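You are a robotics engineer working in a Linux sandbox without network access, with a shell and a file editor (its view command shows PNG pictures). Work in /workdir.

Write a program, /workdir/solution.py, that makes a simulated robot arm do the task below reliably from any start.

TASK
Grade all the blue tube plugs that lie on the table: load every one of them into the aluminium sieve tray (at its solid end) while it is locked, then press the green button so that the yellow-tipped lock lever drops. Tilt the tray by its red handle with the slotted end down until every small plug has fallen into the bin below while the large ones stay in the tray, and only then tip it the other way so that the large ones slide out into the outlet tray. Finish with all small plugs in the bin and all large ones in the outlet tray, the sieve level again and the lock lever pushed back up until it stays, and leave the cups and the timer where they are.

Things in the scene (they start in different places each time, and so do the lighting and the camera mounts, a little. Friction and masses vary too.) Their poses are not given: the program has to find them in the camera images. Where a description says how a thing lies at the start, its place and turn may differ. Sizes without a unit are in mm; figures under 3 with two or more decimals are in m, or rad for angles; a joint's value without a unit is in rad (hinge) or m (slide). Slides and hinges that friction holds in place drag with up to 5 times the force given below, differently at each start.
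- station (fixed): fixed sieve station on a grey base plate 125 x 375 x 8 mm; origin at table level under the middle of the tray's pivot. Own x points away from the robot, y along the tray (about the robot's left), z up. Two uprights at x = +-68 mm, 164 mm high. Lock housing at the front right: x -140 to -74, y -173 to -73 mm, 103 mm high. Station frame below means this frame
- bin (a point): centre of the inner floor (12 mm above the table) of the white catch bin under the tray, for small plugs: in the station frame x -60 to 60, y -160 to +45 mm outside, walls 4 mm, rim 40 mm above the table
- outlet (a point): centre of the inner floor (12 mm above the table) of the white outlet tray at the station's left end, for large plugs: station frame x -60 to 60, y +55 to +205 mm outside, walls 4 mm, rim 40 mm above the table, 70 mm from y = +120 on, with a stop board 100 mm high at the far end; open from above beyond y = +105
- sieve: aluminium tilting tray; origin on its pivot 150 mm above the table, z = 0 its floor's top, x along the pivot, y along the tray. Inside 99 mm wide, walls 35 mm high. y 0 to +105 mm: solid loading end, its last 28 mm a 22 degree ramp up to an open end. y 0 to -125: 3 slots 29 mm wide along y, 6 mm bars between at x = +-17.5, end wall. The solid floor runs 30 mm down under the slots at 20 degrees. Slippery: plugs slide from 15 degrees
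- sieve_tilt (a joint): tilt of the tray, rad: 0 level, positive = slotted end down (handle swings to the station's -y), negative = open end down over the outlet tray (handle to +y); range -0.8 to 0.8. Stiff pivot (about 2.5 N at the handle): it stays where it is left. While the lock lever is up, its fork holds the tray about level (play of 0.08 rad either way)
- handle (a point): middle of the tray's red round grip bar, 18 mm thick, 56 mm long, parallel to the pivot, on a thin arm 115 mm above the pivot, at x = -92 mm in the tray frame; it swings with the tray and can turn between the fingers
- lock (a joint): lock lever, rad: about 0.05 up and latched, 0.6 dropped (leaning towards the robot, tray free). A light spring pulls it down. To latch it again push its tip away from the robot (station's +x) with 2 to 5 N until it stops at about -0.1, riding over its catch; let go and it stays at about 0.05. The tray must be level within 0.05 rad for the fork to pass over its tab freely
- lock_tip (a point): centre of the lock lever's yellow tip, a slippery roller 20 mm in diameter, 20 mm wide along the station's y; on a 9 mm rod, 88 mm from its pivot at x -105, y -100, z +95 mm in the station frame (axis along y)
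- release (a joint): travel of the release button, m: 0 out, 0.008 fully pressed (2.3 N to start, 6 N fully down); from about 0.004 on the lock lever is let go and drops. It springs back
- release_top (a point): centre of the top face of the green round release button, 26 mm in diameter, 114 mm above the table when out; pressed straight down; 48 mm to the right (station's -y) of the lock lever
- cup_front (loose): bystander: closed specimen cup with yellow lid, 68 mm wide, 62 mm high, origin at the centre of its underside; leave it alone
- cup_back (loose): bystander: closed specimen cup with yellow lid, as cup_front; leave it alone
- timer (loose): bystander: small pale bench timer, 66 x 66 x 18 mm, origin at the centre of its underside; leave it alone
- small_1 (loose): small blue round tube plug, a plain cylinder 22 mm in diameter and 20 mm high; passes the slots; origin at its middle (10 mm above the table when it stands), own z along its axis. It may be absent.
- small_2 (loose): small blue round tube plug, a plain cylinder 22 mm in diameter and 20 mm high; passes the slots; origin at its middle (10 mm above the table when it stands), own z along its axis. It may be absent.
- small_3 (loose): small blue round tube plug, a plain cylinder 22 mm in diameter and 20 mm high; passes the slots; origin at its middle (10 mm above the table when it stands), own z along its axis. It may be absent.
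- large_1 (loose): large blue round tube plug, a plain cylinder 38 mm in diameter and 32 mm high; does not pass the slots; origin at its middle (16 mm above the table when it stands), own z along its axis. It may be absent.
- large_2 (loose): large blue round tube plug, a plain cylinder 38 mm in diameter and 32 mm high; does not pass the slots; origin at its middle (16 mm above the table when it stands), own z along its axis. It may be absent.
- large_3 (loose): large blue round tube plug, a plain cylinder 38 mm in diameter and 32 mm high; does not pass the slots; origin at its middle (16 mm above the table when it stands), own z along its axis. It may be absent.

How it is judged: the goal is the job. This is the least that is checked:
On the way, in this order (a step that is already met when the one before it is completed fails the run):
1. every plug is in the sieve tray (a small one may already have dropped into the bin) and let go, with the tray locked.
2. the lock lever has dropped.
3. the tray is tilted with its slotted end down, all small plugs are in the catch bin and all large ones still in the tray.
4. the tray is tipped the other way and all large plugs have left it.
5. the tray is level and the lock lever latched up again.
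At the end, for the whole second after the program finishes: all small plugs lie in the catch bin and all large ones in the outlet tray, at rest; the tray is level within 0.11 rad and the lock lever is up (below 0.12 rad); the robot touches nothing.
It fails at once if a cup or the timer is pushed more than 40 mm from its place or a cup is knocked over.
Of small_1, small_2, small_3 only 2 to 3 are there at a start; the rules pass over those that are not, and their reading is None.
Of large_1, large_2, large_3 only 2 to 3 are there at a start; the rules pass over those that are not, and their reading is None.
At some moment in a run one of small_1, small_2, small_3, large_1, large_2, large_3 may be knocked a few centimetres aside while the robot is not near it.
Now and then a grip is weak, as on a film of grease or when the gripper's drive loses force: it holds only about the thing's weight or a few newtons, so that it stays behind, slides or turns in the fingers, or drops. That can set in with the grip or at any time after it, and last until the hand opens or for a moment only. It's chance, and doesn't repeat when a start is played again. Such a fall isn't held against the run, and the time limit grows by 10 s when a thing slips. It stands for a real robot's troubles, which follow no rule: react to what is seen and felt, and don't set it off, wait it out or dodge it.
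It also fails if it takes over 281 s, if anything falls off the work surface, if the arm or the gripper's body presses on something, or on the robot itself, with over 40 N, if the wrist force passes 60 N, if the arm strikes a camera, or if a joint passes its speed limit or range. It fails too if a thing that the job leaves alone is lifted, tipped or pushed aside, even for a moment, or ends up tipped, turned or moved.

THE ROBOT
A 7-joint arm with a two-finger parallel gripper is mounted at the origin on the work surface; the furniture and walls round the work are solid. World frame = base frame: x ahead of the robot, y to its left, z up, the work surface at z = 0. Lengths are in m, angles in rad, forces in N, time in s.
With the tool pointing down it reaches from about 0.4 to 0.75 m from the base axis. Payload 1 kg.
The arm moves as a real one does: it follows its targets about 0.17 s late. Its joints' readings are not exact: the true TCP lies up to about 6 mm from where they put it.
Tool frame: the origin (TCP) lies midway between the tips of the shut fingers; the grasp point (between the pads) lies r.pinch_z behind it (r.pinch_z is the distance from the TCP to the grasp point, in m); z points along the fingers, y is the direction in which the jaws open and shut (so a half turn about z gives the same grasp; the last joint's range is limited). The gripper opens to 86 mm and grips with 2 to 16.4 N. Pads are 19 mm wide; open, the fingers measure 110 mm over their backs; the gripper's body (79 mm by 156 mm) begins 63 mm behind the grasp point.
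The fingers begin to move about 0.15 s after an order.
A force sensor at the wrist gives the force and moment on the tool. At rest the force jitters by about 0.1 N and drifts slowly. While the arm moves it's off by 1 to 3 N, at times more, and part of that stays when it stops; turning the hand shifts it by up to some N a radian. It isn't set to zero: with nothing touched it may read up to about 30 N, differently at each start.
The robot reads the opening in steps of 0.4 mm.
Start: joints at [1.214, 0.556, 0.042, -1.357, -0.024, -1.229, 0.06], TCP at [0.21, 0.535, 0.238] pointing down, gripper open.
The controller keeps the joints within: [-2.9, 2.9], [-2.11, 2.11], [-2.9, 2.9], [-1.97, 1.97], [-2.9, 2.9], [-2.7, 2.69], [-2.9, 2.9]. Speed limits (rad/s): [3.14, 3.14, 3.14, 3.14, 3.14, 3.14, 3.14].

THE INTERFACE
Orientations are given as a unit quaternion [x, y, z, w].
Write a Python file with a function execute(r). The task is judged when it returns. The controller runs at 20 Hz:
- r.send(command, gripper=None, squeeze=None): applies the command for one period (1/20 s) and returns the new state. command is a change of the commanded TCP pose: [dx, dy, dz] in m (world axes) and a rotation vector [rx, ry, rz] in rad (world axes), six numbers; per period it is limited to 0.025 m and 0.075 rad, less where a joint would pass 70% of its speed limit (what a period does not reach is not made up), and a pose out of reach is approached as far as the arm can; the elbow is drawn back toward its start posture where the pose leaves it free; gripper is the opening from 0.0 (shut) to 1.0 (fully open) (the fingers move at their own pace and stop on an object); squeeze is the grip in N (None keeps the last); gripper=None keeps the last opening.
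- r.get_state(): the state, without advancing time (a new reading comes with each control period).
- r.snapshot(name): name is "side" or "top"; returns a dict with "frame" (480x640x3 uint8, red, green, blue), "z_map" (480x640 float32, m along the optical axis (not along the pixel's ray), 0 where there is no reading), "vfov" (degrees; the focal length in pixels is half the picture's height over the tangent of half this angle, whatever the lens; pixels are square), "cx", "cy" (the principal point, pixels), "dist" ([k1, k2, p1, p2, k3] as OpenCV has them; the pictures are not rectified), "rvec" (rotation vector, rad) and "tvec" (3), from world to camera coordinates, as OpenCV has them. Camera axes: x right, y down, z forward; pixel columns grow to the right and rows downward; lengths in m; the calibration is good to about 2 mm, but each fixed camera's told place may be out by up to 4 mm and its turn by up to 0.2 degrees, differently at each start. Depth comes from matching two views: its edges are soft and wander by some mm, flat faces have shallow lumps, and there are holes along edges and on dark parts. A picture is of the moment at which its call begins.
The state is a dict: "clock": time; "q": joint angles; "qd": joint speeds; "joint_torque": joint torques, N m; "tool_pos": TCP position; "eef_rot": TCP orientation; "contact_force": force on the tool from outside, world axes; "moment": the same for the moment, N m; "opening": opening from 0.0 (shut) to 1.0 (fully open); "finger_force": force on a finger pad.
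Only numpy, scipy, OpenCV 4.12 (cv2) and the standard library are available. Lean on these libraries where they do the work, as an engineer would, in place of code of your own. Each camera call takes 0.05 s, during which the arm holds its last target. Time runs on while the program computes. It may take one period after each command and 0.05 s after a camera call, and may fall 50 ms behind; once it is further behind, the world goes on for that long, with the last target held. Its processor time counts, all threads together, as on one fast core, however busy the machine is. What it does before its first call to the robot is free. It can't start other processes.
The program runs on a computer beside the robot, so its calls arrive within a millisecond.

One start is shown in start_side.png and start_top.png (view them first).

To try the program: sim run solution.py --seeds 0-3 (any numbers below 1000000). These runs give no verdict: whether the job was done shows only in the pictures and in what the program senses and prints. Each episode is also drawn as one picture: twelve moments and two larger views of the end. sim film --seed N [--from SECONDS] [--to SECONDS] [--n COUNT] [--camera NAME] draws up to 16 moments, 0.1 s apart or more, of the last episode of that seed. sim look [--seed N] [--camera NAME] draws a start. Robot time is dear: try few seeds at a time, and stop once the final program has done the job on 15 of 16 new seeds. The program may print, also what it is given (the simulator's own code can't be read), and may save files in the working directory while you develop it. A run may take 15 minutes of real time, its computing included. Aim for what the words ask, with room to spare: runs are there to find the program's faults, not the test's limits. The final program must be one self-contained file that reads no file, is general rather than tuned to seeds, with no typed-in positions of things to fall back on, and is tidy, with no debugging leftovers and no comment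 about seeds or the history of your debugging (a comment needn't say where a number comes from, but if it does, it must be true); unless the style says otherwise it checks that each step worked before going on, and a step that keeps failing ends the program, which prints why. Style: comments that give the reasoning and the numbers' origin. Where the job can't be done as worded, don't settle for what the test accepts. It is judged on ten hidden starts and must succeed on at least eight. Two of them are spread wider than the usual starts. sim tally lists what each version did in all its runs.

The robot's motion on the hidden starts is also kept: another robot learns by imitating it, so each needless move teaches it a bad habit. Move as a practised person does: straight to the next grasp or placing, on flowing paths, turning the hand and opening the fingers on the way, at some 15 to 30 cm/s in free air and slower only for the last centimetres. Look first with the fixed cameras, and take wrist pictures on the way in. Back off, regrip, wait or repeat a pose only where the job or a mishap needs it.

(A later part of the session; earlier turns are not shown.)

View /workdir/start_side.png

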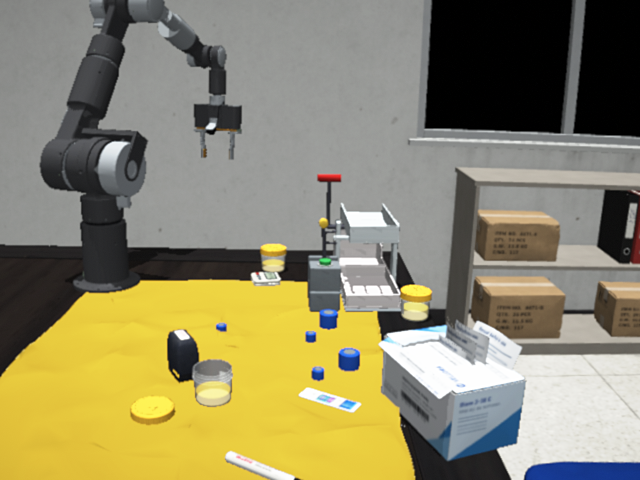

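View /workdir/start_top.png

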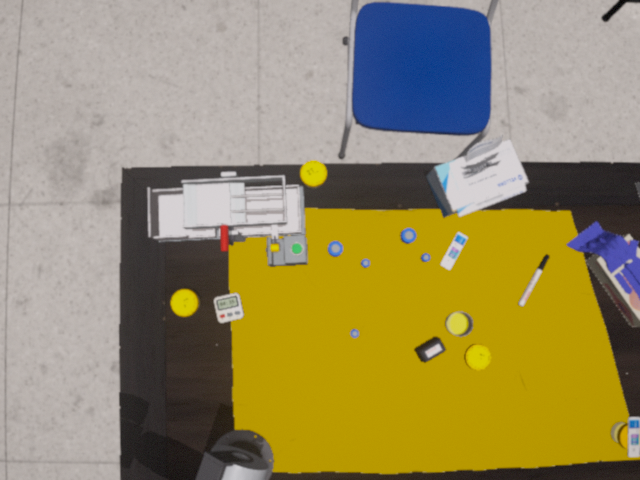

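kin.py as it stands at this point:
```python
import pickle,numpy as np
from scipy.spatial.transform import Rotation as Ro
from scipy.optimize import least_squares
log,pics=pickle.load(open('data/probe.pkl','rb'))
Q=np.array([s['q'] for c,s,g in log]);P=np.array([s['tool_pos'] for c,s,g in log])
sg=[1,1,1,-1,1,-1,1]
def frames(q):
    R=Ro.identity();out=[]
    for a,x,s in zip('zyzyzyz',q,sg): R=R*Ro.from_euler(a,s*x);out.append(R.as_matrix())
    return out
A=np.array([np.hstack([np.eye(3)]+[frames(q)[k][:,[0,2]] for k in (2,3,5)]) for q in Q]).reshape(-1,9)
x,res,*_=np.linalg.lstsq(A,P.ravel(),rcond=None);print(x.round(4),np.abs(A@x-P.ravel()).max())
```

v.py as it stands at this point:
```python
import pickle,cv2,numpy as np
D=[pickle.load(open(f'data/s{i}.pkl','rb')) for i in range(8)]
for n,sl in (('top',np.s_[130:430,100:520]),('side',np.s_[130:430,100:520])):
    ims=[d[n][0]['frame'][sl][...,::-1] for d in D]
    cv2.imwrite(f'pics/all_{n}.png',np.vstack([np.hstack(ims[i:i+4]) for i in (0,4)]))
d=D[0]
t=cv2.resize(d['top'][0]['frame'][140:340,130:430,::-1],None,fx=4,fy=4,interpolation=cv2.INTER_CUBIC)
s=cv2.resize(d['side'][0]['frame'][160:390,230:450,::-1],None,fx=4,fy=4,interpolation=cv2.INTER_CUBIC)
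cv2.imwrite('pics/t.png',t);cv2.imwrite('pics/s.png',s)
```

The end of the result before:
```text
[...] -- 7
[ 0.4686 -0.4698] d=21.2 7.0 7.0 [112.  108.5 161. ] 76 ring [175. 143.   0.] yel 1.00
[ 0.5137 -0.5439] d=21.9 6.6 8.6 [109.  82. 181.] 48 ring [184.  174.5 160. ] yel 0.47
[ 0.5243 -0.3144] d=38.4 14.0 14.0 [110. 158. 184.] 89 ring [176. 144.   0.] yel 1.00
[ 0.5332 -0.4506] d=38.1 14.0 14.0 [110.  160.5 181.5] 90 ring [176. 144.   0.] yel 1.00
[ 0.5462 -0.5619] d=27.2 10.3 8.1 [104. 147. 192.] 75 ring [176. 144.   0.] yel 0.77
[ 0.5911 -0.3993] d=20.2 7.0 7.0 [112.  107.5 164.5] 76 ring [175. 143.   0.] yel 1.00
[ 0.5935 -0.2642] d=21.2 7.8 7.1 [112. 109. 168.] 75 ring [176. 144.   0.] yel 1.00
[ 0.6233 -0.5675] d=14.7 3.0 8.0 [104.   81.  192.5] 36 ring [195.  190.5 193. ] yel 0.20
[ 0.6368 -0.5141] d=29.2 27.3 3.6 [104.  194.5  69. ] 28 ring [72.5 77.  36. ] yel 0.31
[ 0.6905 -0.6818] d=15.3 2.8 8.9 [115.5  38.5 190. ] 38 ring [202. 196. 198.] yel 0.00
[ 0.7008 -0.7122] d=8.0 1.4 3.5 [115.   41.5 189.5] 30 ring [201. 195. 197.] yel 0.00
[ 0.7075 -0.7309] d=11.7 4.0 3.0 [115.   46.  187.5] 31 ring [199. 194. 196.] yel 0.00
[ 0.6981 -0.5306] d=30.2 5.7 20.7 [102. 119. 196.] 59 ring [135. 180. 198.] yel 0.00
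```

```bash
cd /workdir; cat > kin.py <<'E'
import pickle,numpy as np,itertools
from scipy.spatial.transform import Rotation as Ro
log,pics=pickle.load(open('data/probe.pkl','rb'));log=log[::5]
Q=np.array([s['q'] for c,s,g in log]);P=np.array([s['tool_pos'] for c,s,g in log])
def frames(q,sg):
    R=Ro.identity();out=[]
    for a,x,s in zip('zyzyzyz',q,sg): R=R*Ro.from_euler(a,s*x);out.append(R.as_matrix())
    return out
for a,b in itertools.product((1,-1),repeat=2):
    sg=[1,1,a,-1,b,-1,1]
    A=np.array([np.hstack([np.eye(3)]+[frames(q,sg)[k][:,[0,2]] for k in (2,3,5)]) for q in Q]).reshape(-1,9)
    x,res,*_=np.linalg.lstsq(A,P.ravel(),rcond=None);print(sg,x.round(4),np.abs(A@x-P.ravel()).max())
E
python3 kin.py
```

```text
[1, 1, 1, -1, 1, -1, 1] [ 0.     -0.019   0.2791 -0.0124  0.4518  0.0573  0.3434 -0.0289  0.2614] 0.03116927903316269
[1, 1, 1, -1, -1, -1, 1] [ 0.0095 -0.0071  0.0247  0.0361  0.3819 -0.0143  0.3258  0.0071 -0.007 ] 0.11055552763597093
[1, 1, -1, -1, 1, -1, 1] [ 7.010e-02 -4.600e-03 -5.216e-01 -8.760e-02  4.399e-01 -2.069e-01
  2.196e-01 -4.000e-04 -2.355e-01] 0.1890676092403788
[1, 1, -1, -1, -1, -1, 1] [ 0.0457 -0.0211 -0.6768 -0.0153  0.5385 -0.2844  0.2401  0.1489 -0.2719] 0.1441712245445086
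```

```bash
cd /workdir; cat >> kin.py <<'E'
sg=[1,1,1,-1,1,-1,1]
A=np.array([np.hstack([np.eye(3)[:,2:]]+[frames(q,sg)[k][:,[0]] for k in (0,)]+[frames(q,sg)[k][:,[0,1,2]] for k in (2,3,5)]) for q in Q]).reshape(-1,11)
x,res,*_=np.linalg.lstsq(A,P.ravel(),rcond=None);print(sg,x.round(4),np.abs(A@x-P.ravel()).max())
E
python3 kin.py | tail -2
```

```text
[1, 1, 1, -1, 1, -1, 1] [ 0.2519 -0.0039 -0.0064  0.0065  0.4675  0.0349  0.0065  0.3319 -0.0267
 -0.0353  0.2666] 0.02416047934270904
```

```bash
cd /workdir; cat > solution.py <<'E'
"""Grade the blue tube plugs on the tilting sieve.

Things are found by colour and placed in space by their known heights, since
the depth maps are too lumpy for 20 mm plugs; depth serves only to map the
clutter.  The top camera defines the working frame.  The side camera and the
arm, each some mm out, are tied to it from pictures taken on the way.
Lengths are in m, angles in rad; "given" means stated in the task.
"""
from collections import deque, namedtuple

import cv2
import numpy as np
from scipy.spatial.transform import Rotation

MM = 1e-3
PERIOD = 0.05
UP = np.array([0.0, 0.0, 1.0])

# Robot (given).
START_TCP = np.array([0.21, 0.535, 0.238])
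FULL_OPENING = 86 * MM
# The hand as the cameras show it: a round-ended body 44 mm thick, and a narrow
# bracket on the robot's side that makes up the given width of 79 mm.
BODY_HALF_THICK, BODY_HALF_LONG, BODY_BASE = 22 * MM, 78 * MM, 74 * MM
BRACKET_REACH, BRACKET_HALF_WIDE = 57 * MM, 13 * MM

# Speeds in m/s, turning in rad/s (the controller allows 1.5).
FAST, NEAR, SLOW, TURN = 0.28, 0.18, 0.08, 1.2

# Station frame (given).
PIVOT_Z = 150 * MM
HANDLE_X, HANDLE_ARM, HANDLE_THICK = -92 * MM, 115 * MM, 18 * MM
BUTTON = np.array([-105, -148, 114]) * MM
LEVER_PIVOT, LEVER_ARM = np.array([-105, -100, 95]) * MM, 88 * MM
# Solids to steer round: x from, x to, y from, y to, top.
STATION_SOLIDS = np.array([
    [-63, 63, -167, 208, 40],       # base, bin and outlet
    [-60, 60, 120, 208, 100],       # outlet's high end
    [-53, 53, -128, 105, 185],      # tray
    [-75, 75, -15, 15, 164],        # uprights
    [-140, -74, -173, -73, 114],    # lock housing and button
    [-120, -50, -112, -88, 193],    # lever and the tray's tab
    [-120, -64, -9, 9, 274],        # handle
]) * MM
# At this TCP height a held plug clears the lever and the body clears the handle.
CARRY_Z = 228 * MM

# grip_z is the fingertips' height above the plug's base.  Large plugs are held
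# by the upper half, so that the fingers stay above the small ones in the tray.
Kind = namedtuple("Kind", "name diameter height grip_z")
SMALL = Kind("small", 22 * MM, 20 * MM, 8 * MM)
LARGE = Kind("large", 38 * MM, 32 * MM, 17 * MM)
Plug = namedtuple("Plug", "kind pos")

# Places on the solid end.  Small plugs stand in front, each in line with a slot,
# so that no large one can bar their way.  Next to the handle the hand leans away
# to keep its bracket clear.  The third large plug goes behind the other two,
# where there is finger room only across the tray.
Place = namedtuple("Place", "x y yaw lean")
PLACES = {
    SMALL: [Place(31 * MM, 12 * MM, 0, 0), Place(0, 12 * MM, 0, 0.15),
            Place(-31 * MM, 12 * MM, 0, 0.45)],
    LARGE: [Place(24 * MM, 51 * MM, 0, 0), Place(-24 * MM, 51 * MM, 0, 0),
            Place(0, 87 * MM, -np.pi / 2, 0)],
}
Job = namedtuple("Job", "plug place grasp opening hover gate")


class Failure(Exception):
    """A step keeps failing; the message says why."""


# ------------------------------------------------------------------ poses

def make_pose(pos, yaw, lean=0.0, roll=0.0):
    """Pose as [x, y, z, yaw, tilt vector xy], a form that can be interpolated.

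    At yaw 0 the jaws open along y and the bracket points to -x.  Positive lean
    tips the hand away from its bracket, positive roll towards its own -y.
    """
    c, s = np.cos(yaw), np.sin(yaw)
    return np.r_[pos, yaw, c * roll - s * lean, s * roll + c * lean]


def attitude(poses):
    """Rotation from the upright hand frame (z from fingertips to wrist) to the world."""
    poses = np.asarray(poses)
    zero = np.zeros_like(poses[..., :1])
    return (Rotation.from_rotvec(np.concatenate([poses[..., 4:6], zero], -1))
            * Rotation.from_rotvec(np.concatenate([zero, zero, poses[..., 3:4]], -1)))


def at_height(pose, z):
    return np.r_[pose[:2], z, pose[3:]]


class Station:
    """The station's frame, fixed by its handle and button in the top picture."""

    def __init__(self, top):
        hue, sat, val = cv2.split(cv2.cvtColor(top.rgb, cv2.COLOR_RGB2HSV))
        red = ((hue < 8) | (hue > 170)) & (sat > 120) & (val > 60)
        green = (hue > 50) & (hue < 85) & (sat > 80) & (val > 50)
        handle = self.handle_local(0.0)
        span = (handle - BUTTON)[:2]
        # Of all red and green patches, take the pair that lies as far apart as given.
        pairs = [(abs(np.linalg.norm((h - b)[:2]) - np.linalg.norm(span)), h, b)
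                 for h in (top.on_plane(c, handle[2]) for c in blobs(red, 120, 450))
                 for b in (top.on_plane(c, BUTTON[2]) for c in blobs(green, 35, 140))]
        miss, h, b = min(pairs, key=lambda pair: pair[0], default=(np.inf, None, None))
        if miss > 12 * MM:
            raise Failure("cannot find the station's handle and button")
        self.yaw = np.arctan2((h - b)[1], (h - b)[0]) - np.arctan2(span[1], span[0])
        self.rot = Rotation.from_euler("z", self.yaw).as_matrix()
        self.origin = (h + b - self.rot @ (handle + BUTTON)) / 2

    def world(self, local):
        return np.asarray(local) @ self.rot.T + self.origin

    def local(self, world):
        return (np.asarray(world) - self.origin) @ self.rot

    def pose(self, local, yaw=0.0, lean=0.0, roll=0.0):
        return make_pose(self.world(local), self.yaw + yaw, lean, roll)

    @staticmethod
    def tray_local(points, tilt):
        """Points of the tray's own frame in the station frame."""
        return Rotation.from_euler("x", tilt).apply(points) + PIVOT_Z * UP

    @classmethod
    def handle_local(cls, tilt):
        return cls.tray_local([HANDLE_X, 0, HANDLE_ARM], tilt)

    @staticmethod
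    def lever_local(angle):
        return LEVER_PIVOT + LEVER_ARM * np.array([-np.sin(angle), 0, np.cos(angle)])


# ----------------------------------------------------------------- vision

def blobs(mask, least, most):
    """Centres of the mask's patches of least to most pixels."""
    _, _, stats, centres = cv2.connectedComponentsWithStats(mask.astype(np.uint8))
    return [c for c, area in zip(centres[1:], stats[1:, cv2.CC_STAT_AREA]) if least <= area <= most]


class View:
    """One picture and its camera model; shift corrects the camera's told place."""

    def __init__(self, shot, shift=0.0):
        self.rgb, self.depth = shot["frame"], shot["z_map"]
        self.focal = self.rgb.shape[0] / 2 / np.tan(np.radians(shot["vfov"]) / 2)
        self.matrix = np.array([[self.focal, 0, shot["cx"]], [0, self.focal, shot["cy"]], [0, 0, 1]])
        self.dist = np.asarray(shot["dist"], float)
        self.rvec = np.asarray(shot["rvec"], float)
        self.rot = cv2.Rodrigues(self.rvec)[0]
        self.centre = shift - self.rot.T @ np.asarray(shot["tvec"], float)

    def project(self, points):
        points = np.asarray(points, float).reshape(-1, 3) - self.centre
        return cv2.projectPoints(points, self.rvec, np.zeros(3), self.matrix, self.dist)[0][:, 0]

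    def rays(self, pixels):
        """World directions of the pixels, scaled to unit depth."""
        pixels = np.asarray(pixels, float).reshape(-1, 1, 2)
        flat = cv2.undistortPoints(pixels, self.matrix, self.dist)[:, 0]
        return np.c_[flat, np.ones(len(flat))] @ self.rot

    def on_plane(self, pixel, level, axis=2):
        """Where the pixel's ray meets the plane on which that coordinate equals level."""
        ray = self.rays(pixel)[0]
        return self.centre + ray * (level - self.centre[axis]) / ray[axis]

    def pixel_size(self, point):
        return self.rot[2] @ (point - self.centre) / self.focal

    def sample(self, image, points):
        """The image's values where the points (any shape ending in 3) appear."""
        pixels = self.project(points).astype(np.float32)[None]
        values = cv2.remap(image, pixels, None, cv2.INTER_LINEAR)[0]
        return values.reshape(np.shape(points)[:-1] + image.shape[2:]).astype(float)

    def blueness(self):
        red, green, blue = cv2.split(self.rgb)
        return cv2.subtract(blue, cv2.max(red, green))

    def blue(self):
        """Plugs reach 60 to 90 in blueness from above; greys stay well under 20."""
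        return (self.blueness() > 20).astype(np.uint8)

    def cloud(self):
        rows, cols = np.nonzero(self.depth > 0)
        return self.centre + self.rays(np.c_[cols, rows]) * self.depth[rows, cols, None]


def side_camera_shift(side, station):
    """Shift of the side camera that puts the handle and button where the top one has them."""
    hue, sat, val = cv2.split(cv2.cvtColor(side.rgb, cv2.COLOR_RGB2HSV))
    red = ((hue < 8) | (hue > 170)) & (sat > 120) & (val > 60)
    green = (hue > 50) & (hue < 85) & (sat > 80) & (val > 50)
    shifts = []
    # From the side the button shows as a cylinder whose middle is some 5 mm below its top.
    for mask, local in ((red, station.handle_local(0.0)), (green, BUTTON - 5 * MM * UP)):
        point = station.world(local)
        found = [point - side.on_plane(c, point[1], axis=1) for c in blobs(mask, 30, 400)]
        shifts += [shift for shift in found if np.linalg.norm(shift) < 20 * MM]
    if not shifts:
        raise Failure("the side camera does not show the station")
    return np.mean(shifts, axis=0)


def find_plugs(top, mask, base_z=0.0):
    """Plug-sized round patches of the mask, each with its filled outline in pixels."""
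    found = []
    for contour in cv2.findContours(mask, cv2.RETR_EXTERNAL, cv2.CHAIN_APPROX_SIMPLE)[0]:
        hull = cv2.convexHull(contour)
        moments = cv2.moments(hull)
        if moments["m00"] < 15:
            continue
        centre = np.array([moments["m10"], moments["m01"]]) / moments["m00"]
        scale = top.pixel_size(top.on_plane(centre, base_z + LARGE.height / 2))
        narrow, wide = (np.sort(cv2.minAreaRect(hull)[1]) + 1.5) * scale
        if 14 * MM < narrow and wide < 52 * MM and wide < 1.6 * narrow:
            kind = LARGE if narrow + wide > SMALL.diameter + LARGE.diameter else SMALL
            found.append((Plug(kind, top.on_plane(centre, base_z + kind.height / 2)), hull))
    return found


def hand_error_x(side, tcp, turn):
    """How far along x the hand's dark body really is from where tcp puts it, or None.

    Only the +x edge is used: a cable blurs the other one.
    """
    end = np.sign(turn.apply([0, 1, 0]) @ side.rot[0]) * (BODY_HALF_LONG - BODY_HALF_THICK)
    spine = tcp + turn.apply([[0, end, h] for h in np.linspace(95, 130, 8) * MM])
    outward = np.cross(spine[0] - side.centre, turn.apply(UP))
    edge = spine + BODY_HALF_THICK * outward / np.linalg.norm(outward)
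    steps = np.arange(-20, 20.1, 0.5) * MM
    profile = side.sample(side.rgb, edge[:, None] + steps[:, None] * [1, 0, 0]).mean(axis=(0, 2))
    dark, light = profile.min(), profile[-8:].mean()
    if light - dark < 50:
        return None
    return steps[np.nonzero(profile < (dark + light) / 2)[0][-1]] + 0.25 * MM


def held_plug_base(side, expected, kind):
    """Middle of the held plug's base in the side picture, or None if it is not clear."""
    scale = side.pixel_size(expected)
    target = side.project(expected + kind.height / 2 * UP)[0]
    mask = side.blue()
    half = int((kind.diameter / 2 + 14 * MM) / scale)
    left, high = int(target[0]) - half, int(target[1]) - half
    rows, cols = np.nonzero(mask[high:high + 2 * half + 1, left:left + 2 * half + 1])
    if len(rows) < 12:
        return None
    # The near finger hides the middle; the lowest rows show the full width.
    low = rows > rows.max() - 4
    width = (np.ptp(cols[low]) + 1) * scale
    if abs(width - kind.diameter) > 7 * MM or rows.max() == 2 * half:
        return None
    pixel = (left + (cols[low].min() + cols[low].max()) / 2, high + rows.max() + 0.5)
    return side.on_plane(pixel, expected[1] - kind.diameter / 2, axis=1)


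def lever_angle(side, station):
    """The lever angle at which the yellow tip is seen, or None."""
    angles = np.arange(-0.2, 0.8, 0.01)
    tips = station.world([station.lever_local(a) for a in angles])
    disc = np.array([[x, 0, z] for x in range(-9, 10, 3) for z in range(-9, 10, 3)
                     if np.hypot(x, z) < 10]) * MM
    colour = side.sample(side.rgb, tips[:, None] + disc)
    yellow = np.clip(colour[..., :2].min(axis=-1) - colour[..., 2], 0, None).mean(axis=1)
    return angles[yellow > 0.9 * yellow.max()].mean() if yellow.max() > 40 else None


# -------------------------------------------------------------- obstacles

class HeightMap:
    """Heights of everything on the table, on a 4 mm grid, for clearance checks."""

    CELL, CORNER, SHAPE = 4 * MM, np.array([0.0, -0.9]), (250, 350)
    LEVELS = 4      # clearance is counted in cells, and 16 mm is ample

    def __init__(self, top, station, plugs):
        points = top.cloud()
        # Under 15 mm the depth map's lumps dominate; above 0.2 m it is only the
        # arm and the handle.  Plugs move, and the station is known exactly.
        keep = (points[:, 2] > 15 * MM) & (points[:, 2] < 0.2)
        local = station.local(points)
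        for x0, x1, y0, y1, _ in STATION_SOLIDS + np.array([-10, 10, -10, 10, 0]) * MM:
            keep &= ~((local[:, 0] > x0) & (local[:, 0] < x1) & (local[:, 1] > y0) & (local[:, 1] < y1))
        points = points[keep]
        for plug in plugs:
            points = points[np.linalg.norm((points - plug.pos)[:, :2], axis=1) > plug.kind.diameter / 2 + 12 * MM]
        self.fixed = np.zeros(self.SHAPE, np.float32)
        np.maximum.at(self.fixed, self.cells(points), points[:, 2])
        self.fixed = cv2.medianBlur(self.fixed, 3)
        for x0, x1, y0, y1, z in sorted(STATION_SOLIDS.tolist(), key=lambda solid: solid[4]):
            rows, cols = self.cells(station.world([[x0, y0, 0], [x1, y0, 0], [x1, y1, 0], [x0, y1, 0]]))
            cv2.fillConvexPoly(self.fixed, np.c_[cols, rows].astype(np.int32), z)
        self.grown = None

    def cells(self, points):
        index = np.rint((points[..., :2] - self.CORNER) / self.CELL).astype(int)
        return np.clip(index[..., 0], 0, self.SHAPE[0] - 1), np.clip(index[..., 1], 0, self.SHAPE[1] - 1)

    def set_plugs(self, plugs):
        layer = np.zeros_like(self.fixed)
        for plug in plugs:
            row, col = self.cells(plug.pos)
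            cv2.circle(layer, (int(col), int(row)), round(plug.kind.diameter / 2 / self.CELL), plug.kind.height, -1)
        heights = np.maximum(self.fixed, layer)
        self.grown = []
        for n in range(1, self.LEVELS + 1):
            grown = cv2.dilate(heights, cv2.getStructuringElement(cv2.MORPH_ELLIPSE, (2 * n + 1,) * 2))
            self.grown.append(np.where(grown > 0, grown + n * self.CELL, -1.0))

    def clearance(self, poses, shape):
        """For each pose, by how many cells the shape's points clear everything."""
        points = poses[:, None, :3] + shape @ attitude(poses).as_matrix().transpose(0, 2, 1)
        cells = self.cells(points)
        return sum((points[..., 2] > grown[cells]).all(axis=1).astype(int) for grown in self.grown)


def hand_shape(opening, held=None):
    """Points on the underside of the hand, and of a held plug, in the hand frame."""
    fingers = [[x * MM, side * (opening / 2 + out * MM), z * MM] for side in (-1, 1)
               for x in (-10, 0, 10) for out, z in ((0, 0), (8, 0), (12, 40))]
    body = [[x * BODY_HALF_THICK, y * BODY_HALF_LONG, BODY_BASE]
            for x in (-1, 0, 1) for y in np.linspace(-1, 1, 11)]
    bracket = [[-x * BRACKET_REACH, y * BRACKET_HALF_WIDE, BODY_BASE] for x in (0.7, 1) for y in (-1, 1)]
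    rim = [] if held is None else [
        [held.diameter / 2 * np.cos(a), held.diameter / 2 * np.sin(a), -held.grip_z]
        for a in np.arange(8) * np.pi / 4]
    return np.array(fingers + body + bracket + rim)


# -------------------------------------------------------------------- arm

class Arm:
    """Moves a goal point along straight legs and commands its running mean.

    The 0.4 s mean rounds corners and ramps speeds, so legs join without stops.
    """

    WEIGHTS = np.hanning(10)[1:-1] / np.hanning(10).sum()
    FLIP = Rotation.from_euler("x", np.pi)      # tool frame <-> upright hand frame

    def __init__(self, robot):
        self.robot = robot
        self.state = robot.get_state()
        self.error = np.zeros(3)        # true TCP minus its reading
        heading = self.turn().apply([1, 0, 0])
        # The arm sags at power-up, so its command is the given start, not the reading.
        self.command = make_pose(START_TCP, np.arctan2(heading[1], heading[0]))
        self.goal = self.command.copy()
        self.trail = deque([self.goal] * len(self.WEIGHTS), len(self.WEIGHTS))
        self.gripper, self.squeeze = 1.0, 14.0

    def tcp(self):
        return self.state["tool_pos"] + self.error

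    def turn(self):
        return Rotation.from_quat(self.state["eef_rot"]) * self.FLIP

    def opening(self):
        return self.state["opening"] * FULL_OPENING

    def force(self):
        return np.asarray(self.state["contact_force"])

    def fingers(self, opening):
        self.gripper = float(np.clip(opening / FULL_OPENING, 0, 1))

    def tick(self):
        self.trail.append(self.goal)
        command = self.WEIGHTS @ np.array(self.trail)
        spin = (attitude(command) * attitude(self.command).inv()).as_rotvec()
        self.state = self.robot.send(np.r_[command[:3] - self.command[:3], spin],
                                     gripper=self.gripper, squeeze=self.squeeze)
        self.command = command

    def move(self, pose, speed, stop=None):
        """Run one leg, without waiting for the arm; False if stop() cut it short."""
        start, end = self.goal, pose - np.r_[self.error, 0, 0, 0]
        time = max(np.linalg.norm((end - start)[:3]) / speed, np.linalg.norm((end - start)[3:]) / TURN)
        for self.goal in np.linspace(start, end, max(round(time / PERIOD), 1) + 1)[1:]:
            self.tick()
            if stop and stop():
                return False
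        return True

    def wait(self, time, stop=None):
        for _ in range(round(time / PERIOD)):
            self.tick()
            if stop and stop():
                return False
        return True

    def halt(self):
        """Give up the rest of the path and stay where the hand is now."""
        self.goal = np.r_[self.state["tool_pos"], self.command[3:]]
        self.trail.extend([self.goal] * len(self.WEIGHTS))

    def pushed(self, direction, limit):
        """A test for the force along direction rising by limit from its present reading."""
        zero = self.force()
        return lambda: (self.force() - zero) @ direction > limit

    def close(self):
        """Shut the fingers and return the width at which they come to rest."""
        self.fingers(0.0)
        self.wait(0.25)
        for _ in range(20):
            before = self.opening()
            self.tick()
            if abs(self.opening() - before) < 0.5 * MM:
                break
        return self.opening()


# ------------------------------------------------------------------- task

class Grader:
    def __init__(self, robot):
        self.robot = robot
        self.arm = Arm(robot)
        self.side_shift = np.zeros(3)
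        top = self.top()
        self.station = Station(top)
        self.side_shift = side_camera_shift(self.side(), self.station)
        self.plugs, self.printed_blue = self.first_look(top)
        self.total = {kind: sum(plug.kind == kind for plug in self.plugs) for kind in PLACES}
        print(f"found {self.total[SMALL]} small and {self.total[LARGE]} large plugs")
        if not all(2 <= n <= 3 for n in self.total.values()):
            raise Failure("there should be two or three plugs of each size")
        self.heights = HeightMap(top, self.station, self.plugs)
        self.loaded = {SMALL: 0, LARGE: 0}
        self.last_set = None
        self.errors_y = []

    def top(self):
        return View(self.robot.snapshot("top"))

    def side(self):
        return View(self.robot.snapshot("side"), self.side_shift)

    def on_table(self, plug):
        x, y, _ = self.station.local(plug.pos)
        in_station = abs(x) < 75 * MM and -160 * MM < y < 208 * MM
        return not in_station and 0.25 < np.hypot(*plug.pos[:2]) < 0.82

    def first_look(self, top):
        """The plugs, and a mask of all other blue, which is ignored from then on.

        Blue print is told from a plug by its white surround or its hue (plugs
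        measure 108 to 115, the printed cyan 101 to 105).
        """
        blue = top.blue()
        hue = cv2.cvtColor(top.rgb, cv2.COLOR_RGB2HSV)[..., 0]
        white = top.rgb.min(axis=2) > 110
        plugs, other = [], blue.copy()
        for plug, hull in find_plugs(top, blue):
            inside = cv2.fillConvexPoly(np.zeros_like(blue), hull, 1)
            surround = cv2.dilate(inside, np.ones((9, 9))) > cv2.dilate(inside, np.ones((5, 5)))
            if self.on_table(plug) and np.median(hue[inside & blue > 0]) > 106 and white[surround].mean() < 0.3:
                plugs.append(plug)
                other[inside > 0] = 0
        return plugs, cv2.dilate(other, np.ones((3, 3)))

    def look_at_table(self):
        top = self.top()
        blue = top.blue()
        self.plugs = [plug for plug, _ in find_plugs(top, blue & (1 - self.printed_blue)) if self.on_table(plug)]
        if self.last_set is not None:
            # The jaws centred that plug on the true TCP, which shows the arm's error along y.
            for plug, _ in find_plugs(top, blue, PIVOT_Z):
                miss = plug.pos - self.last_set
                if np.linalg.norm(miss[:2]) < 14 * MM:
                    self.errors_y.append(self.arm.error[1] + miss[1])
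                    self.arm.error[1] = np.median(self.errors_y)
                    print("DBG set miss", (miss * 1e3).round(1))
            self.last_set = None

    def look_at_hand(self):
        """Update the arm's error along x; returns the picture and the TCP at its moment."""
        self.arm.tick()
        side = self.side()
        miss = hand_error_x(side, self.arm.tcp(), self.arm.turn())
        if miss is not None and abs(self.arm.error[0] + miss) < 14 * MM:
            self.arm.error[0] += miss
        print("DBG err", miss, (self.arm.error * 1e3).round(1))
        return side

    def plan(self):
        """Choose the next plug (small ones first), its place, the grasp and the path."""
        if not self.plugs:
            return None
        station = self.station
        plug = min(self.plugs, key=lambda p: (p.kind.diameter, np.linalg.norm(p.pos - station.origin)))
        kind = plug.kind
        place = PLACES[kind][self.loaded[kind]]
        self.heights.set_plugs([p for p in self.plugs if p is not plug])

        # Round plugs can be gripped at any yaw: take the clearest grasp that
        # needs least turning.  Leaning and narrow jaws are for tight corners.
        options = [(yaw, lean) for lean in (place.lean, 0.5, -0.5) for yaw in np.radians(np.arange(-135, 91, 15))]
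        grasps = np.array([make_pose(np.r_[plug.pos[:2], kind.grip_z], station.yaw + yaw, lean)
                           for yaw, lean in options])
        effort = np.array([0.5 * abs(yaw) + 0.3 * abs(yaw - place.yaw) + 2.5 * (lean != place.lean)
                           for yaw, lean in options])
        choices = []
        for spare, penalty in ((28 * MM, 0.0), (16 * MM, 1.8)):
            clear = self.heights.clearance(grasps, hand_shape(kind.diameter + spare))
            choices += [(c - e - penalty, i, kind.diameter + spare)
                        for i, (c, e) in enumerate(zip(clear, effort)) if c > 0]
        if not choices:
            raise Failure(f"no room to grip the {kind.name} plug at {plug.pos[:2].round(3)}")
        _, best, opening = max(choices)
        grasp = grasps[best]

        # The path is straight seen from above.  It leaves the carrying height at
        # a gate over the tray's end and slopes down to as low a hover as is clear.
        over = station.pose([place.x, place.y, CARRY_Z], place.yaw, place.lean)
        share = min((place.y + 135 * MM) / np.linalg.norm((grasp - over)[:2]), 1.0)
        gate = at_height(over + share * (grasp - over), CARRY_Z)
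        return Job(plug, place, grasp, opening, self.hover(gate, grasp, hand_shape(opening, kind)), gate)

    def hover(self, gate, grasp, shape):
        for z in np.arange(70 * MM, CARRY_Z, 25 * MM):
            hover = at_height(grasp, z)
            clear = self.heights.clearance(np.linspace(gate, hover, 25), shape)
            if clear.min() >= clear[-1] and clear[-1] >= 3:
                return hover
        return at_height(grasp, CARRY_Z)

    def pick(self, job, start):
        arm, kind = self.arm, job.plug.kind
        arm.fingers(job.opening)
        arm.move(self.hover(start, job.grasp, hand_shape(job.opening)), FAST)
        arm.move(at_height(job.grasp, kind.height + 15 * MM), NEAR)
        struck = arm.pushed(UP, 8.0)
        if not (arm.move(job.grasp, SLOW, struck) and arm.wait(0.35, struck)):
            arm.halt()
            print("the fingers struck something on the way down")
            return None
        width = arm.close()
        print("DBG grip", round(arm.state["clock"], 1), kind.name, round(width * 1e3, 1), ((arm.tcp() - job.grasp[:3]) * 1e3).round(1), job.grasp[3:].round(2), job.hover[2])
        if width < 0.6 * kind.diameter:
            print(f"missed the {kind.name} plug")
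            return None
        return width

    def carry(self, job, width):
        arm, station, kind, place = self.arm, self.station, job.plug.kind, job.place

        def lost():
            return arm.opening() < 0.6 * width

        over = station.pose([place.x, place.y, CARRY_Z], place.yaw, place.lean)
        arm.move(job.hover, NEAR)
        arm.move(job.gate, FAST)
        if lost() or not (arm.move(over, FAST, lost) and arm.wait(0.1, lost)):
            return False
        side = self.look_at_hand()
        hang = -kind.grip_z * UP
        base = held_plug_base(side, arm.tcp() + hang, kind)
        if base is not None:
            hang = (base - arm.tcp()) * [1, 0, 1]
        print("DBG hang", base is not None, (hang * 1e3).round(1))
        # Let go 4 mm above the floor, which rises at 22 degrees from y = 77 mm.
        floor = max(place.y + kind.diameter / 2 - 77 * MM, 0) * np.tan(np.radians(22))
        spot = station.world([place.x, place.y, PIVOT_Z + floor + 4 * MM])
        down = np.r_[spot - hang, over[3:]]
        arm.move(at_height(down, down[2] + 25 * MM), NEAR)
        touched = arm.pushed(UP, 5.0)
        if not (arm.move(down, SLOW, touched) and arm.wait(0.35, touched)):
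            arm.halt()
            print("DBG touched")
        if lost():
            arm.move(over, NEAR)
            return False
        arm.fingers(width + 7 * MM)
        arm.wait(0.3)
        if place.yaw == 0:
            self.last_set = arm.tcp() + hang
        arm.move(over, NEAR)
        self.loaded[kind] += 1
        self.plugs = [plug for plug in self.plugs if plug is not job.plug]
        return True

    def load(self):
        arm, station = self.arm, self.station
        # Come in on the robot's side of the handle.
        job = self.plan()
        gate = np.r_[station.world([-160 * MM, -130 * MM, 0.25]), job.gate[3:]]
        bend = station.world([-175 * MM, 120 * MM, 0.25])
        arm.fingers(job.opening)
        arm.move(np.r_[bend, 0.35 * arm.goal[3:] + 0.65 * gate[3:]], FAST)
        arm.move(gate, FAST)
        self.look_at_hand()
        for _ in range(12):
            self.look_at_table()
            job = self.plan()
            if job is None:
                return
            width = self.pick(job, gate)
            if width is None:
                arm.move(job.hover, NEAR)
                arm.move(job.gate, FAST)
                gate = job.gate
                arm.wait(0.6)
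            elif not self.carry(job, width):
                print("dropped", arm.state["clock"])
                gate = job.gate
                arm.wait(1.5)
            else:
                job = self.plan()
                gate = job.gate if job else station.pose([-60 * MM, -100 * MM, CARRY_Z], roll=0.25)
                arm.fingers(job.opening if job else 0.0)
                arm.move(gate, FAST)

    def unlock(self):
        arm, station = self.arm, self.station
        roll = 0.47
        tip = BUTTON + np.array([0, 5, 3]) * MM
        arm.fingers(0.0)
        arm.move(station.pose(tip + np.array([0, -10, 70]) * MM, roll=roll), FAST)
        self.top()
        arm.move(station.pose(tip + 10 * MM * UP, roll=roll), NEAR)
        arm.wait(0.2)
        pressed = arm.pushed(UP, 7.0)
        if not (arm.move(station.pose(tip - 9 * MM * UP, roll=roll), 0.03, pressed) and arm.wait(0.4, pressed)):
            arm.halt()
        arm.wait(0.2)
        print("DBG press", arm.state["clock"], station.local(arm.tcp()) - tip, lever_angle(self.side(), station))
        arm.move(station.pose(tip + np.array([0, 0, 60]) * MM, roll=roll), NEAR)

    def handle_pose(self, tilt):
        return self.station.pose(Station.tray_local([HANDLE_X, 0, HANDLE_ARM - 14 * MM], tilt), roll=tilt)

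    def swing(self, start, end, rate):
        for tilt in np.linspace(start, end, max(round(abs(end - start) / rate / PERIOD), 1) + 1)[1:]:
            self.arm.move(self.handle_pose(tilt), FAST)

    def sieve(self):
        arm, station = self.arm, self.station
        arm.fingers(50 * MM)
        arm.move(station.pose([HANDLE_X, -70 * MM, 0.295], roll=0.1), FAST)
        arm.move(station.pose([HANDLE_X, 0, 0.3]), FAST)
        arm.move(self.handle_pose(0), 0.12)
        arm.wait(0.35)
        print("DBG handle", arm.state["clock"], arm.close())
        self.side()
        self.swing(0, 0.5, 0.45)
        arm.wait(1.2)
        self.side(), self.top()
        self.swing(0.5, -0.72, 0.6)
        arm.wait(1.2)
        self.side(), self.top()
        self.swing(-0.72, 0, 0.8)
        arm.wait(0.55)
        self.side()
        arm.fingers(40 * MM)
        arm.wait(0.3)
        arm.move(station.pose([-155 * MM, 0, 0.251]), NEAR)

    def lock(self):
        arm, station = self.arm, self.station
        arm.fingers(0.0)
        arm.move(station.pose([-192 * MM, -90 * MM, 0.19], roll=0.15), FAST)
        self.side(), self.top()
        arm.move(station.pose([-190 * MM, -100 * MM, 0.16], roll=0.15), NEAR)
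        arm.move(station.pose([-135 * MM, -100 * MM, 0.168], roll=0.15), SLOW)
        stopped = arm.pushed(station.rot[:, 0], 6.0)
        if not (arm.move(station.pose([-114 * MM, -100 * MM, 0.168], roll=0.15), 0.03, stopped) and arm.wait(0.4, stopped)):
            arm.halt()
        print("DBG latch", arm.state["clock"], station.local(arm.tcp()), lever_angle(self.side(), station))
        arm.move(station.pose([-165 * MM, -100 * MM, 0.19], roll=0.15), NEAR)
        arm.wait(0.6)
        print("DBG lever", lever_angle(self.side(), station))
        self.top()


def execute(r):
    try:
        grader = Grader(r)
        grader.load()
        grader.unlock()
        grader.sieve()
        grader.lock()
    except Failure as failure:
        print("stopped:", failure)
E
cat > dev.py <<'E'
import sys,pickle,hashlib,traceback,numpy as np
sys.path.insert(0,'/workdir')
import solution
class W:
    def __init__(s,r): s.r=r;s.log=[];s.pics=[];s.pinch_z=r.pinch_z;s.last=None
    def get_state(s): s.last=s.r.get_state();return s.last
    def send(s,c,gripper=None,squeeze=None):
        s.last=s.r.send(c,gripper=gripper,squeeze=squeeze);s.log.append((np.array(c),gripper,s.last));return s.last
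    def snapshot(s,n):
        st=s.r.get_state();d=s.r.snapshot(n);s.pics.append((n,st,d,sys._getframe(2).f_code.co_name));return d
def execute(r):
    w=W(r)
    try: solution.execute(w)
    except Exception: traceback.print_exc(file=sys.stdout)
    finally:
        h=hashlib.md5(np.asarray(w.pics[0][2]['tvec']).tobytes()).hexdigest()[:6]
        pickle.dump((w.log,w.pics),open(f'/workdir/data/r_{h}.pkl','wb'));print('log',h)
E
cat > off.py <<'E'
import pickle,time,numpy as np,solution as S
np.set_printoptions(precision=3,suppress=True,linewidth=150)
class R:
    def __init__(s,d):s.d=d
    def get_state(s):return s.d['state']
    def snapshot(s,n):return s.d[n][0]
for i in range(8):
    d=pickle.load(open(f'data/s{i}.pkl','rb'));t=time.time();g=S.Grader(R(d));print(g.station.origin,g.station.yaw,g.side_shift*1e3,S.lever_angle(g.side(),g.station),time.time()-t)
    t=time.time();g.look_at_table();print(len(g.plugs),time.time()-t)
    while g.plugs:
        t=time.time();j=g.plan();print('  ',j.plug.kind.name,g.station.local(j.plug.pos),j.grasp[3:],round(j.opening,3),round(j.hover[2],3),round(time.time()-t,3));g.loaded[j.plug.kind]+=1;g.plugs=[p for p in g.plugs if p is not j.plug]
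d=pickle.load(open(f'data/s0.pkl','rb'));g=S.Grader(R(d))
for s,a,b in pickle.load(open('data/probe.pkl','rb'))[1]:
    print(S.hand_error_x(S.View(a,g.side_shift),s['tool_pos'],S.Rotation.from_quat(s['eef_rot'])*S.Arm.FLIP))
E
python3 off.py
```

```text
found 2 small and 3 large plugs
[ 0.614 -0.013  0.   ] -0.12081166736565363 [ 1.769 -0.    -0.276] 0.045000000000000207 0.08035945892333984
5 0.0007452964782714844
   small [-0.072 -0.233  0.01 ] [1.188 0.    0.   ] 0.05 0.195 0.004
Traceback (most recent call last):
  File "/workdir/off.py", line 11, in <module>
    t=time.time();j=g.plan();print('  ',j.plug.kind.name,g.station.local(j.plug.pos),j.grasp[3:],round(j.opening,3),round(j.hover[2],3),round(time.time()-t,3));g.loaded[j.plug.kind]+=1;g.plugs=[p for p in g.plugs if p is not j.plug]
                    ~~~~~~^^
  File "/workdir/solution.py", line 519, in plan
    raise Failure(f"no room to grip the {kind.name} plug at {plug.pos[:2].round(3)}")
solution.Failure: no room to grip the small plug at [ 0.596 -0.41 ]
```

```bash
cd /workdir; cat > v5.py <<'E'
import pickle,cv2,numpy as np,solution as S
class R:
    def __init__(s,d):s.d=d
    def get_state(s):return s.d['state']
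    def snapshot(s,n):return s.d[n][0]
ims=[]
for i in range(8):
    g=S.Grader(R(pickle.load(open(f'data/s{i}.pkl','rb'))));H=g.heights.fixed
    im=cv2.applyColorMap(np.clip(H/.2*255,0,255).astype('u1'),cv2.COLORMAP_TURBO)
    for p in g.plugs:
        r,c=g.heights.cells(p.pos);cv2.circle(im,(int(c),int(r)),3,(255,255,255),1)
    ims.append(cv2.resize(im[40:210,60:290][::-1,::-1],None,fx=2,fy=2,interpolation=0))
    P=g.top().cloud();m=(P[:,0]>.2)&(P[:,0]<.65)&(abs(P[:,1]+.3)<.12);print(np.percentile(P[m,2],[1,10,50,90]))
cv2.imwrite('pics/hm.png',np.vstack([np.hstack(ims[:4]),np.hstack(ims[4:])]))
E
python3 v5.py | grep -v found
```

View /workdir/pics/hm.png

```text
[0.00064488 0.00492272 0.01036495 0.01670251]
[-0.00607067 -0.0021576   0.00309018  0.00909836]
[-0.00114618  0.00288909  0.00824481  0.0143135 ]
[0.00056486 0.0047985  0.0103261  0.01725793]
[-0.01207458 -0.00775125 -0.00211167  0.0048768 ]
[-0.00883149 -0.00435702  0.00126327  0.00754179]
[0.00180141 0.00620285 0.01176852 0.0183897 ]
[-0.00437757 -0.00027656  0.00511298  0.01136801]
```

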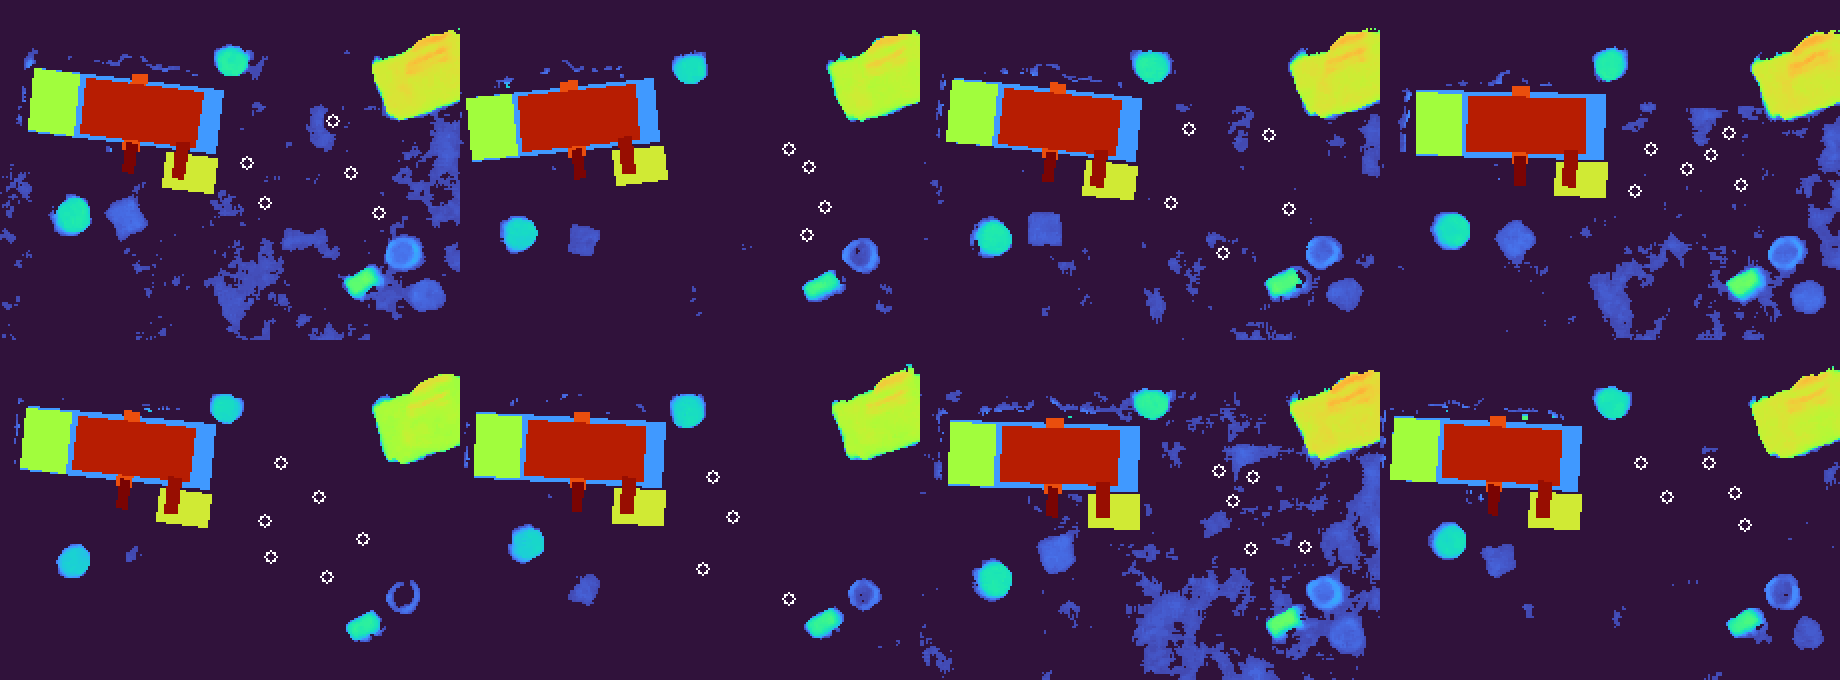

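```bash
cd /workdir; python3 - <<'E'
s=open('solution.py').read()
s=s.replace('''        points = top.cloud()
        # Under 15 mm the depth map's lumps dominate; above 0.2 m it is only the
        # arm and the handle.  Plugs move, and the station is known exactly.
        keep = (points[:, 2] > 15 * MM) & (points[:, 2] < 0.2)
''','''        points = top.cloud()
        # Depth is biased by up to 12 mm, so level it on the table.
        points[:, 2] -= np.median(points[np.abs(points[:, 2]) < 30 * MM, 2])
        # The remaining lumps reach about 20 mm, more than the timer's height, so
        # pale things count from lower.  Above 0.2 m are only the arm and the handle.
        pale = top.rgb[top.depth > 0].min(axis=1) > 110
        keep = (points[:, 2] > np.where(pale, 10 * MM, 24 * MM)) & (points[:, 2] < 0.2)
        # The station is known exactly, and plugs are added where they lie at the time.
''')
open('solution.py','w').write(s)
E
python3 off.py && sim run dev.py --seeds 0
```

```text
found 2 small and 3 large plugs
[ 0.614 -0.013  0.   ] -0.12081166736565363 [ 1.769 -0.    -0.276] 0.045000000000000207 0.08465385437011719
5 0.000812530517578125
   small [-0.072 -0.233  0.01 ] [1.188 0.    0.   ] 0.05 0.195 0.004
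   small [ 0.03  -0.396  0.01 ] [-0.121  0.018  0.149] 0.05 0.095 0.003
   large [-0.148 -0.28   0.016] [-0.121  0.     0.   ] 0.066 0.22 0.003
   large [-0.068 -0.443  0.016] [-0.121  0.     0.   ] 0.066 0.195 0.003
   large [-0.14  -0.506  0.016] [-0.121  0.     0.   ] 0.066 0.195 0.003
found 2 small and 2 large plugs
[0.601 0.031 0.   ] 0.10663113979297623 [-8.497  0.     2.505] 0.0400000000000002 0.08110165596008301
4 0.0005669593811035156
   small [-0.108 -0.422  0.01 ] [0.107 0.    0.   ] 0.05 0.07 0.003
   small [-0.146 -0.459  0.01 ] [ 0.107 -0.016  0.149] 0.05 0.07 0.002
   large [-0.279 -0.44   0.016] [0.107 0.    0.   ] 0.066 0.22 0.003
   large [-0.228 -0.482  0.016] [0.107 0.    0.   ] 0.066 0.195 0.003
found 2 small and 3 large plugs
[ 0.596 -0.011  0.   ] -0.1025930744679886 [ 4.056 -0.    -2.711] 0.0400000000000002 0.07444286346435547
5 0.000598907470703125
   small [-0.137 -0.248  0.01 ] [0.683 0.    0.   ] 0.05 0.195 0.003
   small [-0.228 -0.364  0.01 ] [-0.103  0.015  0.149] 0.05 0.145 0.003
   large [ 0.011 -0.271  0.016] [-0.103  0.     0.   ] 0.066 0.195 0.003
   large [ 0.016 -0.43   0.016] [-0.103  0.     0.   ] 0.066 0.12 0.003
   large [-0.125 -0.486  0.016] [-0.103  0.     0.   ] 0.066 0.195 0.003
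found 3 small and 3 large plugs
[ 0.588 -0.023  0.   ] -0.016787361165797154 [-0.739 -0.     2.53 ] 0.02500000000000019 0.07472658157348633
6 0.0006721019744873047
   small [-0.08  -0.335  0.01 ] [-0.54  0.    0.  ] 0.05 0.145 0.003
   small [-0.053 -0.38   0.01 ] [-0.017  0.003  0.15 ] 0.05 0.095 0.002
   small [-0.008 -0.416  0.01 ] [-0.54   0.232  0.386] 0.05 0.07 0.002
   large [-0.129 -0.232  0.016] [1.03 0.   0.  ] 0.066 0.228 0.003
   large [-0.044 -0.263  0.016] [-0.279  0.     0.   ] 0.066 0.22 0.003
   large [-0.114 -0.445  0.016] [-0.017  0.     0.   ] 0.066 0.195 0.003
found 3 small and 3 large plugs
[0.621 0.002 0.   ] -0.10263544552532045 [-3.503 -0.    -0.865] 0.0400000000000002 0.07074666023254395
6 0.0006265640258789062
   small [-0.116 -0.285  0.01 ] [-0.103  0.     0.   ] 0.05 0.17 0.003
   small [ 0.001 -0.308  0.01 ] [-0.103  0.015  0.149] 0.05 0.145 0.003
   small [-0.132 -0.487  0.01 ] [-0.103  0.046  0.448] 0.05 0.07 0.002
   large [-0.186 -0.304  0.016] [-0.103  0.     0.   ] 0.066 0.22 0.003
   large [-0.059 -0.388  0.016] [-0.103  0.     0.   ] 0.066 0.12 0.003
   large [-0.215 -0.424  0.016] [-0.103  0.     0.   ] 0.066 0.22 0.003
found 2 small and 2 large plugs
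[0.617 0.018 0.   ] -0.05046009707804644 [ 1.03   0.    -4.786] 0.0400000000000002 0.06745052337646484
4 0.0006282329559326172
   small [-0.224 -0.259  0.01 ] [-0.05  0.    0.  ] 0.05 0.195 0.003
   small [-0.275 -0.433  0.01 ] [ 0.211 -0.031  0.147] 0.05 0.12 0.003
   large [-0.04  -0.269  0.016] [-0.05  0.    0.  ] 0.066 0.195 0.003
   large [-0.118 -0.314  0.016] [-0.05  0.    0.  ] 0.066 0.22 0.003
found 2 small and 3 large plugs
[ 0.606 -0.01   0.   ] -0.03086423613498357 [-3.488  0.    -2.257] 0.0400000000000002 0.0698704719543457
5 0.0005800724029541016
   small [-0.02  -0.331  0.01 ] [0.755 0.    0.   ] 0.05 0.12 0.003
   small [-0.08 -0.36  0.01] [-0.031  0.005  0.15 ] 0.05 0.095 0.002
   large [-0.031 -0.399  0.016] [-0.031  0.     0.   ] 0.066 0.17 0.003
   large [-0.172 -0.401  0.016] [-0.031  0.     0.   ] 0.066 0.22 0.003
   large [-0.167 -0.507  0.016] [-0.031  0.     0.   ] 0.066 0.195 0.003
found 3 small and 2 large plugs
[0.61  0.026 0.   ] -0.05731181290903997 [ 3.428  0.    -0.799] 0.0400000000000002 0.0680091381072998
5 0.0005936622619628906
   small [ 0.001 -0.29   0.01 ] [-0.057  0.     0.   ] 0.05 0.145 0.003
   small [ 0.006 -0.426  0.01 ] [-0.057  0.009  0.15 ] 0.05 0.07 0.002
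   small [-0.112 -0.503  0.01 ] [-0.057  0.026  0.449] 0.05 0.07 0.002
   large [-0.066 -0.344  0.016] [-0.057  0.     0.   ] 0.066 0.17 0.003
   large [-0.05  -0.479  0.016] [-0.057  0.     0.   ] 0.066 0.12 0.002
found 2 small and 3 large plugs
0.00375
0.0022500000000000003
0.00175
0.0032500000000000003
0.00375
seed 0: ran (58.13 s, 0.12 s of it while the program computed)
  peaks (forces smoothed over 0.04 s; joint_speed as a share of its limit): {'wrist_N': 28.81, 'joint_speed': 0.49}
  printed:
    found 2 small and 3 large plugs
    DBG err 0.0022500000000000003 [2.3 0.  0. ]
    DBG grip 5.1 small 21.7 [0.2 0.1 0.9] [1.19 0.   0.  ] 0.19499999999999998
    DBG err -0.00075 [1.5 0.  0. ]
    DBG hang True [-7.8 -0.  -8.3]
    DBG set miss [1.2 5.8 6.8]
    DBG grip 12.1 small 21.7 [0.1 0.2 0.8] [-0.12  0.02  0.15] 0.095
    DBG err 0.00375 [5.2 5.8 0. ]
    DBG hang True [-9.6 -0.  -9.5]
    DBG grip 19.1 large 37.9 [0.2 0.1 0.9] [-0.12  0.    0.  ] 0.21999999999999997
    DBG err -0.0052499999999999995 [0.  5.8 0. ]
    DBG hang True [  0.6  -0.  -17.5]
    DBG grip 26.6 large 37.9 [0.2 0.2 0.9] [-0.12  0.    0.  ] 0.19499999999999998
    DBG err 0.00125 [1.3 5.8 0. ]
    DBG hang True [ -6.   -0.  -16.5]
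    DBG set miss [ -3.1 -13.4   4.8]
    DBG grip 34.6 large 37.9 [-0.5 -1.1  1.1] [-0.12  0.    0.  ] 0.19499999999999998
    DBG err -0.00175 [-0.5 -0.9  0. ]
    DBG hang True [ -1.2  -0.  -16.4]
    DBG press 42.8583 [ 0.00016107  0.00017439 -0.00747456] None
    DBG handle 44.8083 0.01768559738134206
    DBG latch 55.7083 [-0.13676628 -0.0994535   0.1655528 ] 0.1300000000000003
    DBG lever 0.6000000000000008
    log 711be6
seed 0 drawn, picture: /workdir/pics/film_10_0.png
1 run
```

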